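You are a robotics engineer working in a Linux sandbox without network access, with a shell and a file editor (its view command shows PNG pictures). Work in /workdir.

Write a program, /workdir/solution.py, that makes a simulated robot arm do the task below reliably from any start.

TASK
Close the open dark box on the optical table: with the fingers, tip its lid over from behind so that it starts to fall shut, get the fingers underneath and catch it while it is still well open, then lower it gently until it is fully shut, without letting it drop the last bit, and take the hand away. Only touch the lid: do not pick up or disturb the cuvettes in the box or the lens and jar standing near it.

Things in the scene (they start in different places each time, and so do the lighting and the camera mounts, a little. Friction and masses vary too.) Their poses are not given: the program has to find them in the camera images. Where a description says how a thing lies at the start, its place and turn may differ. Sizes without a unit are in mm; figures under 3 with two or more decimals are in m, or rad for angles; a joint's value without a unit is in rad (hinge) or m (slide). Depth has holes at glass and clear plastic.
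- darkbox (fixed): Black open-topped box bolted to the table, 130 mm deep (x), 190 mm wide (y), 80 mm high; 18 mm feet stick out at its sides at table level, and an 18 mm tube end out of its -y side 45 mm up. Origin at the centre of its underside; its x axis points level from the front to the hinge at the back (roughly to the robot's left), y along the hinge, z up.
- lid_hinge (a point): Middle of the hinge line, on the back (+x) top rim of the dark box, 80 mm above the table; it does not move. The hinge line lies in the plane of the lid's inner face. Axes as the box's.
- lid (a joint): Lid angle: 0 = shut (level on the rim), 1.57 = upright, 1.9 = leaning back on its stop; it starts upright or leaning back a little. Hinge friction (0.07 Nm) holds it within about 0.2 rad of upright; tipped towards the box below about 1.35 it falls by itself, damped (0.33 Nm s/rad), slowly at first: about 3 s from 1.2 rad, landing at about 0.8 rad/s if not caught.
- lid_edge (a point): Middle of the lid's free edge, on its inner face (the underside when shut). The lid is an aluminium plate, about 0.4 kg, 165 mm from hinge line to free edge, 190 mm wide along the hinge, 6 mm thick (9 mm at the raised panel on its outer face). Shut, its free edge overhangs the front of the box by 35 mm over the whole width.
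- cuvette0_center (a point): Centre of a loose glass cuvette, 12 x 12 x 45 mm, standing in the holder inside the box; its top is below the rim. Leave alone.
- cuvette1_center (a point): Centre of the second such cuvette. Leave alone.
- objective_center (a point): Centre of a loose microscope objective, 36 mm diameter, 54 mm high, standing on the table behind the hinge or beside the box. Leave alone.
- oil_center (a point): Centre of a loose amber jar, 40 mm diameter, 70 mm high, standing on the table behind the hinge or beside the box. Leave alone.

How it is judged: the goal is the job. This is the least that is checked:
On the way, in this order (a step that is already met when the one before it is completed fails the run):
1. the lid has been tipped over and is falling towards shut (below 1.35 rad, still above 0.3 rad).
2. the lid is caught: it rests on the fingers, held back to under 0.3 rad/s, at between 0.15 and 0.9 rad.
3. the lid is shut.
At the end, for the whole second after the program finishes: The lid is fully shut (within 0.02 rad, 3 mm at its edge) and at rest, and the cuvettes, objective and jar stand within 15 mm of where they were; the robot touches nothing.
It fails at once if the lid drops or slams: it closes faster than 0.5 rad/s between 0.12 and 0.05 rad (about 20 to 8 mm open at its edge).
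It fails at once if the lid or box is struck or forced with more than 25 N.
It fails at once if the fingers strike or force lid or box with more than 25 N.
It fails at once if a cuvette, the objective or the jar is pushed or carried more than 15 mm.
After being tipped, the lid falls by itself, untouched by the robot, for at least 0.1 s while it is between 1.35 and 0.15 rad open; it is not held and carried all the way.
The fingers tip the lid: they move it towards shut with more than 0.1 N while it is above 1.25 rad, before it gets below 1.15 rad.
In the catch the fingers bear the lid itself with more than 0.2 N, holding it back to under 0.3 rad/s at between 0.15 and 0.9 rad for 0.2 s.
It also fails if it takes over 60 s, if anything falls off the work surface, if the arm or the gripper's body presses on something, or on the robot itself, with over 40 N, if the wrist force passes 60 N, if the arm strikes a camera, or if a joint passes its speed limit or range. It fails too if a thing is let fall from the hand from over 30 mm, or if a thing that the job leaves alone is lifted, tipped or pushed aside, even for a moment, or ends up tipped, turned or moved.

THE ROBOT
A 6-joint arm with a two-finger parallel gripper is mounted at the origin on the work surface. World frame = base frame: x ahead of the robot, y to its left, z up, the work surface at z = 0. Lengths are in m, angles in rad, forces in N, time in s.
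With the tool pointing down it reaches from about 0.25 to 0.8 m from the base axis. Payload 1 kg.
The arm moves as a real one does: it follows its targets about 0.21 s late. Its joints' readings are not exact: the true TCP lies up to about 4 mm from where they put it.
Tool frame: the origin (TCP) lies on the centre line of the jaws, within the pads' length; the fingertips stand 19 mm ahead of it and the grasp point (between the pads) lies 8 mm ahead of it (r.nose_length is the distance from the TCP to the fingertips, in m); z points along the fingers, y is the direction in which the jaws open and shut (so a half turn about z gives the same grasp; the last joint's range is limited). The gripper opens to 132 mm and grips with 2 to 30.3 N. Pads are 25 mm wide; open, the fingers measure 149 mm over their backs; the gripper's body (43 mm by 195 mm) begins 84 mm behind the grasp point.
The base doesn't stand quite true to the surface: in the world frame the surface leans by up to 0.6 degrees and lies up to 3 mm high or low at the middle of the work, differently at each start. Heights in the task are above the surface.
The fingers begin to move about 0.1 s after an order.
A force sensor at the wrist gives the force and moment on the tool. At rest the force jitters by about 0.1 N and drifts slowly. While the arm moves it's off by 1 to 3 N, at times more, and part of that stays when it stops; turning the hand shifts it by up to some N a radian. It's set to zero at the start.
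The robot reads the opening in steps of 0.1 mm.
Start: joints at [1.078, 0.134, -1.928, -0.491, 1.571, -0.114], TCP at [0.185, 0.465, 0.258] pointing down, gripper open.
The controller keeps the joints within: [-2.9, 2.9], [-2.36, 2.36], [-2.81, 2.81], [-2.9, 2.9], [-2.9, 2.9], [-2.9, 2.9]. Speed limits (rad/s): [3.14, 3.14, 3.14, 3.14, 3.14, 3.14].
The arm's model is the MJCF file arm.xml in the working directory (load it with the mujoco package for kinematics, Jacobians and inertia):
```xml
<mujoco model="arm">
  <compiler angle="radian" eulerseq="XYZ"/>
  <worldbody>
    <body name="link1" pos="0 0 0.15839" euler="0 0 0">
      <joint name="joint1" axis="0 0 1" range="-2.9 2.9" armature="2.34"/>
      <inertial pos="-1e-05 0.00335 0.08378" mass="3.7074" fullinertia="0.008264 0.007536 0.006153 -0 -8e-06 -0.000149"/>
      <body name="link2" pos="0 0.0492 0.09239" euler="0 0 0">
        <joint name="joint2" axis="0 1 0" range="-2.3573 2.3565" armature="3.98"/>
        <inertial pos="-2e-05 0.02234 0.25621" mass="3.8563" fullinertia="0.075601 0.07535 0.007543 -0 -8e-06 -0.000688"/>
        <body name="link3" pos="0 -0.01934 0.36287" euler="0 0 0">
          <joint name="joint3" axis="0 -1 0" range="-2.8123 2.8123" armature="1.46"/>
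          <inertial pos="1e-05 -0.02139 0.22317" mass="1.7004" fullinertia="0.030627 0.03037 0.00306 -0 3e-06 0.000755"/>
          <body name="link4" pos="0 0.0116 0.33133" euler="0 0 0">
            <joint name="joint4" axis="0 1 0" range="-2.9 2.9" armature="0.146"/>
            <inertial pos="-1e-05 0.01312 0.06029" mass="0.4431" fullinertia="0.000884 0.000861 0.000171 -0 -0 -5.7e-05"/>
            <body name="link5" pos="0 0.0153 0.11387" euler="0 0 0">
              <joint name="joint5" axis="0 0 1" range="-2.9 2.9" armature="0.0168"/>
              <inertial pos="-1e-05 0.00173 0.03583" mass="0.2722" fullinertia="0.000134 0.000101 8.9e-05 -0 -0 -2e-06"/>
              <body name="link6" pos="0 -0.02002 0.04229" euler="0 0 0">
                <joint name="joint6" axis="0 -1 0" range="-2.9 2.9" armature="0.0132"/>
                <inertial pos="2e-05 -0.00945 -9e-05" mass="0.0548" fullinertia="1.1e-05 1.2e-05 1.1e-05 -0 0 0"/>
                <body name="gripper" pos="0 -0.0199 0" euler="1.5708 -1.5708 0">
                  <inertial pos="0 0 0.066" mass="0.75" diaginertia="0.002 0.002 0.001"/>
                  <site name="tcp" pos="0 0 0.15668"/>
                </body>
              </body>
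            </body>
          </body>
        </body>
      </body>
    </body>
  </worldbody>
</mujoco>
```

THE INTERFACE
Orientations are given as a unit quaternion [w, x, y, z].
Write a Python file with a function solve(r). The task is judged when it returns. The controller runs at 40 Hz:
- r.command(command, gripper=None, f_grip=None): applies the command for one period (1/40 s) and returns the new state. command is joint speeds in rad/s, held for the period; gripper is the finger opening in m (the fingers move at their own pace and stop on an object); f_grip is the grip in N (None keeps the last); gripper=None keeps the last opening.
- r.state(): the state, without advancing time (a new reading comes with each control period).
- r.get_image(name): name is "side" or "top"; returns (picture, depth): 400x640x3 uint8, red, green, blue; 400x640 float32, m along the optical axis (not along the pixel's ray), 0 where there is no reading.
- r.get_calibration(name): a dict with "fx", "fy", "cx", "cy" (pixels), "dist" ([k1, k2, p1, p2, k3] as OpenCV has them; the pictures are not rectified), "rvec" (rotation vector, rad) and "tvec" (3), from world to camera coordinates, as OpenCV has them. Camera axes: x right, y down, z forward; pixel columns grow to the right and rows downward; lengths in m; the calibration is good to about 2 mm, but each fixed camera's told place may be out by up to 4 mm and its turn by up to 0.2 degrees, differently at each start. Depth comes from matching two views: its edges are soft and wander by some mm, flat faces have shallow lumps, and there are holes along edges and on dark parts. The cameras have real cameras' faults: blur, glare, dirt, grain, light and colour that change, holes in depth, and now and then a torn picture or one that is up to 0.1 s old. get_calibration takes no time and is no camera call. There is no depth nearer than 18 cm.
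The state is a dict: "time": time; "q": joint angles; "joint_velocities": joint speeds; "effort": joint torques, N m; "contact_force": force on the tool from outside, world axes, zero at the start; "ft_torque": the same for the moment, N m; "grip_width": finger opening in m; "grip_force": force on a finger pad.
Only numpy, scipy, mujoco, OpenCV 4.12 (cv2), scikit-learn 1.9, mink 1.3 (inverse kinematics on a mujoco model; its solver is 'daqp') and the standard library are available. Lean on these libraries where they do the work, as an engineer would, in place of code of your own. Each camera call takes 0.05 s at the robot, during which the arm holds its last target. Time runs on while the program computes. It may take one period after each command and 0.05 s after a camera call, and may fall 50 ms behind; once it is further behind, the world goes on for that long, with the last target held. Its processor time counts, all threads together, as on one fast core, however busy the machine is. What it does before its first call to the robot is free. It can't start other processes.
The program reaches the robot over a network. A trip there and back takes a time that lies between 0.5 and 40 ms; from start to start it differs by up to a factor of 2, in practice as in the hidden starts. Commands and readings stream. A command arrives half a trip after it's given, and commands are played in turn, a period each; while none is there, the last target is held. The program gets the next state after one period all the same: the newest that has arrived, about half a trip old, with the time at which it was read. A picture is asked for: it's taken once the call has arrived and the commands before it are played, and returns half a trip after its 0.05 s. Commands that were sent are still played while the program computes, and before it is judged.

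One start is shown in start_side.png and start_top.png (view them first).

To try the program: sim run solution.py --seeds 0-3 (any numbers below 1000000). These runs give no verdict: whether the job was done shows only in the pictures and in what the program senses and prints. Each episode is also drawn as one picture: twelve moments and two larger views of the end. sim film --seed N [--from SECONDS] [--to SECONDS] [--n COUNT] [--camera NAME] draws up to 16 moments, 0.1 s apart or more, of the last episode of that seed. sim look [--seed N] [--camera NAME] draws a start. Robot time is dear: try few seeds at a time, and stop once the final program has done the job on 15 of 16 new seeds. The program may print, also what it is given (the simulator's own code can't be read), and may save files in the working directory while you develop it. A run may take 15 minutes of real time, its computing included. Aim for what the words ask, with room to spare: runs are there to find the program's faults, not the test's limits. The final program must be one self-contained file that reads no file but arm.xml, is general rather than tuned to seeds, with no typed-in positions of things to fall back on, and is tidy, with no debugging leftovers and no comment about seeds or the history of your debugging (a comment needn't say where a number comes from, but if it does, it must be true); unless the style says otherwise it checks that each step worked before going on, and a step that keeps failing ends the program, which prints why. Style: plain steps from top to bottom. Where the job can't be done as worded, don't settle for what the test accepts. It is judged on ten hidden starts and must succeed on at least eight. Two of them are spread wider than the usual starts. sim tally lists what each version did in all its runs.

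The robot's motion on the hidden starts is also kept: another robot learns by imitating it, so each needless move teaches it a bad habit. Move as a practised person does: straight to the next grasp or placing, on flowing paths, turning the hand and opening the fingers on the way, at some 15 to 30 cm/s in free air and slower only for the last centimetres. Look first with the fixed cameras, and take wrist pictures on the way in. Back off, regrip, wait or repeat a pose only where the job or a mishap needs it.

View /workdir/start_side.png

View /workdir/start_top.png

```bash
cd /workdir; ls -la; cat arm.xml; sim --help; sim run --help; sim look --help; sim film --help; nproc
```

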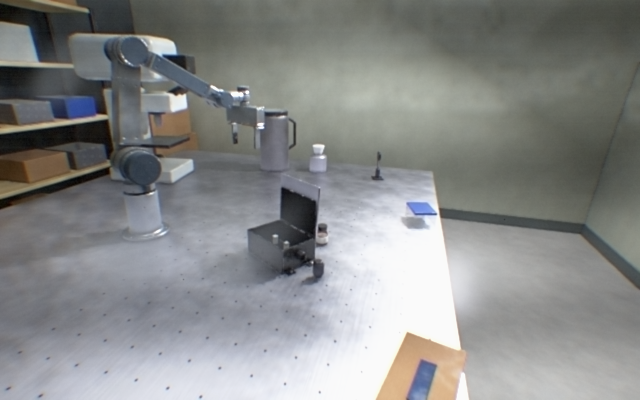

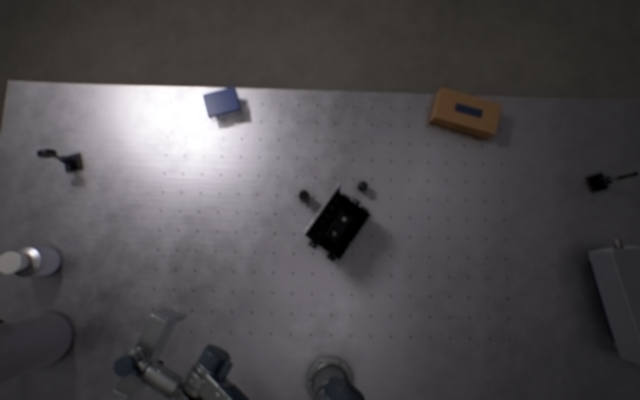

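```text
total 500
drwxr-xr-x  3 agent agent   4096 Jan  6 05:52 .
drwxr-xr-x 23 root  root    4096 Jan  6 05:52 ..
-rw-r--r--  1 agent agent   2076 Jan  1  1970 arm.xml
drwxr-xr-x  2 agent agent   4096 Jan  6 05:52 pics
-rw-r--r--  1 agent agent 262537 Jan  1  1970 start_side.png
-rw-r--r--  1 agent agent 226457 Jan  1  1970 start_top.png
<mujoco model="arm">
  <compiler angle="radian" eulerseq="XYZ"/>
  <worldbody>
    <body name="link1" pos="0 0 0.15839" euler="0 0 0">
      <joint name="joint1" axis="0 0 1" range="-2.9 2.9" armature="2.34"/>
      <inertial pos="-1e-05 0.00335 0.08378" mass="3.7074" fullinertia="0.008264 0.007536 0.006153 -0 -8e-06 -0.000149"/>
      <body name="link2" pos="0 0.0492 0.09239" euler="0 0 0">
        <joint name="joint2" axis="0 1 0" range="-2.3573 2.3565" armature="3.98"/>
        <inertial pos="-2e-05 0.02234 0.25621" mass="3.8563" fullinertia="0.075601 0.07535 0.007543 -0 -8e-06 -0.000688"/>
        <body name="link3" pos="0 -0.01934 0.36287" euler="0 0 0">
          <joint name="joint3" axis="0 -1 0" range="-2.8123 2.8123" armature="1.46"/>
          <inertial pos="1e-05 -0.02139 0.22317" mass="1.7004" fullinertia="0.030627 0.03037 0.00306 -0 3e-06 0.000755"/>
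          <body name="link4" pos="0 0.0116 0.33133" euler="0 0 0">
            <joint name="joint4" axis="0 1 0" range="-2.9 2.9" armature="0.146"/>
            <inertial pos="-1e-05 0.01312 0.06029" mass="0.4431" fullinertia="0.000884 0.000861 0.000171 -0 -0 -5.7e-05"/>
            <body name="link5" pos="0 0.0153 0.11387" euler="0 0 0">
              <joint name="joint5" axis="0 0 1" range="-2.9 2.9" armature="0.0168"/>
              <inertial pos="-1e-05 0.00173 0.03583" mass="0.2722" fullinertia="0.000134 0.000101 8.9e-05 -0 -0 -2e-06"/>
              <body name="link6" pos="0 -0.02002 0.04229" euler="0 0 0">
                <joint name="joint6" axis="0 -1 0" range="-2.9 2.9" armature="0.0132"/>
                <inertial pos="2e-05 -0.00945 -9e-05" mass="0.0548" fullinertia="1.1e-05 1.2e-05 1.1e-05 -0 0 0"/>
                <body name="gripper" pos="0 -0.0199 0" euler="1.5708 -1.5708 0">
                  <inertial pos="0 0 0.066" mass="0.75" diaginertia="0.002 0.002 0.001"/>
                  <site name="tcp" pos="0 0 0.15668"/>
                </body>
              </body>
            </body>
          </body>
        </body>
      </body>
    </body>
  </worldbody>
</mujoco>usage: sim [-h] {run,look,film,tally} ...

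positional arguments:
  {run,look,film,tally}

options:
  -h, --help            show this help message and exit
usage: sim run [-h] [--seeds SEEDS] [--film] program

positional arguments:
  program

options:
  -h, --help     show this help message and exit
  --seeds SEEDS
  --film
usage: sim look [-h] [--seed SEED] [--camera CAMERA]

options:
  -h, --help       show this help message and exit
  --seed SEED
  --camera CAMERA
usage: sim film [-h] [--seed SEED] [--from START] [--to STOP] [--n N]
                [--camera CAMERA]

options:
  -h, --help       show this help message and exit
  --seed SEED
  --from START
  --to STOP
  --n N
  --camera CAMERA
4
```

```bash
cd /workdir; mkdir -p dev; cat > dev/cap.py <<'E'
import numpy as np, pickle, time, os
def solve(r):
    d={'state':r.state(),'nose':r.nose_length}
    for n in ('side','top'):
        d[n+'_cal']=r.get_calibration(n)
        d[n]=[r.get_image(n) for _ in range(4)]
    print(d['state'],d['side_cal'],d['top_cal'],r.state()['time'], [a for a in dir(r) if a[0]!='_'])
    pickle.dump(d,open('/workdir/dev/cap_%d.pkl'%time.time_ns(),'wb'))
E
sim run dev/cap.py --seeds 0-7; ls dev pics
```

```text
seed 0: ran (1.82 s)
  peaks (forces smoothed over 0.04 s; joint_speed as a share of its limit): {'wrist_N': 0.01, 'joint_speed': 0.0}
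  printed:
    {'time': 0.0, 'q': array([ 1.07817764,  0.13447447, -1.92927756, -0.49061259,  1.57080079,
           -0.11386103]), 'joint_velocities': array([ 1.74527616e-03, -1.11136430e-03, -3.43503056e-03, -1.47040581e-03,
           -2.29757687e-03, -4.04617581e-05]), 'effort': array([  0.03203784, -12.30451055,   9.54504306,  -1.99837232,
            -0.01385169,   0.0258613 ]), 'contact_force': array([0., 0., 0.]), 'ft_torque': array([-6.18961224e-05, -8.70898216e-04,  5.26815388e-04]), 'grip_force': 0.0, 'grip_width': 0.13173600000000002} {'fx': 355.1333333333333, 'fy': 355.1333333333333, 'cx': 319.5, 'cy': 199.5, 'dist': array([-0.05,  0.06,  0.  ,  0.  ,  0.  ]), 'rvec': array([ 1.89472725,  0.24050934, -0.15306831]), 'tvec': array([-0.62248283,  0.10872443,  1.29796531])} {'fx': 355.1333333333333, 'fy': 355.1333333333333, 'cx': 319.5, 'cy': 199.5, 'dist': array([-0.05,  0.06,  0.  ,  0.  ,  0.  ]), 'rvec': array([ 2.13103251, -2.14423219,  0.16606713]), 'tvec': array([0.04168238, 0.64319371, 1.20108728])} 0.5167 ['PlanningError', 'command', 'get_calibration', 'get_image', 'nose_length', 'state']
seed 1: ran (1.78 s)
  peaks (forces smoothed over 0.04 s; joint_speed as a share of its limit): {'wrist_N': 0.01, 'joint_speed': 0.0}
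  printed:
    {'time': 0.0, 'q': array([ 1.07821092,  0.1344862 , -1.92932001, -0.49064411,  1.57081028,
           -0.11378582]), 'joint_velocities': array([-0.00042399,  0.00074484, -0.00349251, -0.00074165,  0.00358696,
            0.002992  ]), 'effort': array([ -0.04236252, -16.85772621,   9.61923896,  -1.99343816,
             0.05440527,   0.06012848]), 'contact_force': array([0., 0., 0.]), 'ft_torque': array([0.01009421, 0.00672908, 0.00380361]), 'grip_force': 0.0, 'grip_width': 0.13173600000000002} {'fx': 355.1333333333333, 'fy': 355.1333333333333, 'cx': 319.5, 'cy': 199.5, 'dist': array([-0.05,  0.06,  0.  ,  0.  ,  0.  ]), 'rvec': array([ 1.91920927,  0.20146539, -0.18838672]), 'tvec': array([-0.61780941,  0.13468478,  1.29337199])} {'fx': 355.1333333333333, 'fy': 355.1333333333333, 'cx': 319.5, 'cy': 199.5, 'dist': array([-0.05,  0.06,  0.  ,  0.  ,  0.  ]), 'rvec': array([ 2.11694005, -2.16007769,  0.16943298]), 'tvec': array([0.06366907, 0.64181476, 1.22279338])} 0.4833 ['PlanningError', 'command', 'get_calibration', 'get_image', 'nose_length', 'state']
seed 2: ran (1.86 s)
  peaks (forces smoothed over 0.04 s; joint_speed as a share of its limit): {'wrist_N': 0.03, 'joint_speed': 0.0}
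  printed:
    {'time': 0.0, 'q': array([ 1.0782429 ,  0.13449397, -1.92831803, -0.49062285,  1.57077758,
           -0.11376331]), 'joint_velocities': array([-0.00101104, -0.00152527,  0.00631297,  0.0017123 ,  0.00177249,
           -0.00291827]), 'effort': array([ 5.49072820e-02, -1.71599467e+01,  1.26273219e+01, -1.99674021e+00,
           -7.34528708e-03, -4.64811960e-02]), 'contact_force': array([0., 0., 0.]), 'ft_torque': array([-0.00015496,  0.00146647,  0.00110585]), 'grip_force': 0.0, 'grip_width': 0.13173600000000002} {'fx': 355.1333333333333, 'fy': 355.1333333333333, 'cx': 319.5, 'cy': 199.5, 'dist': array([-0.05,  0.06,  0.  ,  0.  ,  0.  ]), 'rvec': array([ 1.93472347,  0.24383131, -0.14364173]), 'tvec': array([-0.62718832,  0.09077544,  1.29402612])} {'fx': 355.1333333333333, 'fy': 355.1333333333333, 'cx': 319.5, 'cy': 199.5, 'dist': array([-0.05,  0.06,  0.  ,  0.  ,  0.  ]), 'rvec': array([ 2.16285405, -2.12759228,  0.19644559]), 'tvec': array([0.02641144, 0.64597164, 1.22204232])} 0.55 ['PlanningError', 'command', 'get_calibration', 'get_image', 'nose_length', 'state']
seed 3: ran (1.79 s)
  peaks (forces smoothed over 0.04 s; joint_speed as a share of its limit): {'wrist_N': 0.02, 'joint_speed': 0.0}
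  printed:
    {'time': 0.0, 'q': array([ 1.07820899,  0.13449825, -1.92932476, -0.49062437,  1.57084263,
           -0.1138008 ]), 'joint_velocities': array([-0.00159926,  0.00194903,  0.00046548,  0.00291062, -0.00046651,
           -0.00248783]), 'effort': array([ 1.15995406e-01, -1.25806608e+01,  9.51491079e+00, -1.92431864e+00,
            2.98899336e-02, -9.22296870e-03]), 'contact_force': array([0., 0., 0.]), 'ft_torque': array([-0.00794661,  0.00124466,  0.0060579 ]), 'grip_force': 0.0, 'grip_width': 0.13173600000000002} {'fx': 355.1333333333333, 'fy': 355.1333333333333, 'cx': 319.5, 'cy': 199.5, 'dist': array([-0.05,  0.06,  0.  ,  0.  ,  0.  ]), 'rvec': array([ 1.90002357,  0.24536113, -0.14649194]), 'tvec': array([-0.6063861 ,  0.10721303,  1.27015791])} {'fx': 355.1333333333333, 'fy': 355.1333333333333, 'cx': 319.5, 'cy': 199.5, 'dist': array([-0.05,  0.06,  0.  ,  0.  ,  0.  ]), 'rvec': array([ 2.16590691, -2.11775155,  0.13890411]), 'tvec': array([0.05262731, 0.62267121, 1.23160065])} 0.4917 ['PlanningError', 'command', 'get_calibration', 'get_image', 'nose_length', 'state']
seed 4: ran (1.8 s)
  peaks (forces smoothed over 0.04 s; joint_speed as a share of its limit): {'wrist_N': 0.04, 'joint_speed': 0.0}
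  printed:
    {'time': 0.0, 'q': array([ 1.07821548,  0.13449482, -1.92830797, -0.49059986,  1.57081536,
           -0.11380254]), 'joint_velocities': array([-0.000203  ,  0.00098705,  0.00249402, -0.00233181, -0.00109076,
            0.00036764]), 'effort': array([ -0.03314926, -12.35640978,  12.66865091,  -1.98103834,
            -0.06695231,  -0.03530038]), 'contact_force': array([0., 0., 0.]), 'ft_torque': array([ 0.00140967, -0.00263654,  0.01233774]), 'grip_force': 0.0, 'grip_width': 0.13173600000000002} {'fx': 355.1333333333333, 'fy': 355.1333333333333, 'cx': 319.5, 'cy': 199.5, 'dist': array([-0.05,  0.06,  0.  ,  0.  ,  0.  ]), 'rvec': array([ 1.90995409,  0.26631368, -0.19023786]), 'tvec': array([-0.58694006,  0.11712698,  1.34680503])} {'fx': 355.1333333333333, 'fy': 355.1333333333333, 'cx': 319.5, 'cy': 199.5, 'dist': array([-0.05,  0.06,  0.  ,  0.  ,  0.  ]), 'rvec': array([ 2.14350288, -2.11760938,  0.16036712]), 'tvec': array([0.05062024, 0.64754915, 1.22653232])} 0.5 ['PlanningError', 'command', 'get_calibration', 'get_image', 'nose_length', 'state']
seed 5: ran (1.83 s)
  peaks (forces smoothed over 0.04 s; joint_speed as a share of its limit): {'wrist_N': 0.02, 'joint_speed': 0.0}
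  printed:
    {'time': 0.0, 'q': array([ 1.07821947,  0.13447311, -1.92931308, -0.4906634 ,  1.57082108,
           -0.1138382 ]), 'joint_velocities': array([ 0.00090404,  0.00370301, -0.00164174, -0.00267308,  0.0007795 ,
           -0.00032176]), 'effort': array([  0.02083495, -12.65581812,   9.45044418,  -1.94196137,
            -0.08411279,   0.03008744]), 'contact_force': array([0., 0., 0.]), 'ft_torque': array([-0.01187372, -0.00417612, -0.00101299]), 'grip_force': 0.0, 'grip_width': 0.13173600000000002} {'fx': 355.1333333333333, 'fy': 355.1333333333333, 'cx': 319.5, 'cy': 199.5, 'dist': array([-0.05,  0.06,  0.  ,  0.  ,  0.  ]), 'rvec': array([ 1.89611319,  0.20397972, -0.17667516]), 'tvec': array([-0.60626535,  0.15187954,  1.28775062])} {'fx': 355.1333333333333, 'fy': 355.1333333333333, 'cx': 319.5, 'cy': 199.5, 'dist': array([-0.05,  0.06,  0.  ,  0.  ,  0.  ]), 'rvec': array([ 2.13065957, -2.1609475 ,  0.1748918 ]), 'tvec': array([0.04867062, 0.63265987, 1.21613952])} 0.525 ['PlanningError', 'command', 'get_calibration', 'get_image', 'nose_length', 'state']
seed 6: ran (1.85 s)
  peaks (forces smoothed over 0.04 s; joint_speed as a share of its limit): {'wrist_N': 0.01, 'joint_speed': 0.0}
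  printed:
    {'time': 0.0, 'q': array([ 1.0781795 ,  0.13445449, -1.92931707, -0.49063615,  1.57077036,
           -0.11376823]), 'joint_velocities': array([-1.92156558e-03,  2.85491738e-03,  3.75788815e-05, -2.66035860e-03,
           -9.72547644e-04,  1.09068978e-03]), 'effort': array([ -0.07648113, -17.02577275,   9.56835305,  -1.91667164,
             0.0506568 ,   0.02894788]), 'contact_force': array([0., 0., 0.]), 'ft_torque': array([ 0.00146862, -0.00794609,  0.00547912]), 'grip_force': 0.0, 'grip_width': 0.13173600000000002} {'fx': 355.1333333333333, 'fy': 355.1333333333333, 'cx': 319.5, 'cy': 199.5, 'dist': array([-0.05,  0.06,  0.  ,  0.  ,  0.  ]), 'rvec': array([ 1.88581756,  0.26847458, -0.16067993]), 'tvec': array([-0.60434884,  0.11864295,  1.31400458])} {'fx': 355.1333333333333, 'fy': 355.1333333333333, 'cx': 319.5, 'cy': 199.5, 'dist': array([-0.05,  0.06,  0.  ,  0.  ,  0.  ]), 'rvec': array([ 2.1645317 , -2.13891212,  0.14416197]), 'tvec': array([0.02898842, 0.64768378, 1.22768358])} 0.5417 ['PlanningError', 'command', 'get_calibration', 'get_image', 'nose_length', 'state']
seed 7: ran (1.82 s)
  peaks (forces smoothed over 0.04 s; joint_speed as a share of its limit): {'wrist_N': 0.03, 'joint_speed': 0.0}
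  printed:
    {'time': 0.0, 'q': array([ 1.07818249,  0.1345052 , -1.9283363 , -0.49067691,  1.57081372,
           -0.11382911]), 'joint_velocities': array([-1.47167356e-03,  1.72354679e-05,  3.93227215e-03, -3.08482895e-04,
            2.67850773e-03, -1.91811656e-03]), 'effort': array([  0.07526483, -12.5077661 ,  12.56149021,  -1.84891677,
            -0.05534544,  -0.08976589]), 'contact_force': array([0., 0., 0.]), 'ft_torque': array([ 0.00936386, -0.00326385, -0.00864569]), 'grip_force': 0.0, 'grip_width': 0.13173600000000002} {'fx': 355.1333333333333, 'fy': 355.1333333333333, 'cx': 319.5, 'cy': 199.5, 'dist': array([-0.05,  0.06,  0.  ,  0.  ,  0.  ]), 'rvec': array([ 1.91941076,  0.207453  , -0.17455316]), 'tvec': array([-0.59827474,  0.11998614,  1.30668244])} {'fx': 355.1333333333333, 'fy': 355.1333333333333, 'cx': 319.5, 'cy': 199.5, 'dist': array([-0.05,  0.06,  0.  ,  0.  ,  0.  ]), 'rvec': array([ 2.14852052, -2.0913712 ,  0.16103764]), 'tvec': array([0.04638773, 0.6405105 , 1.19780779])} 0.5083 ['PlanningError', 'command', 'get_calibration', 'get_image', 'nose_length', 'state']
8 run
dev:
cap.py
cap_1799214761859359932.pkl
cap_1799214762543715527.pkl
cap_1799214762543905716.pkl
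cap_1799214762826610172.pkl
cap_1799214768506958728.pkl
cap_1799214768870621507.pkl
cap_1799214769516607647.pkl
cap_1799214769563504823.pkl

pics:
```

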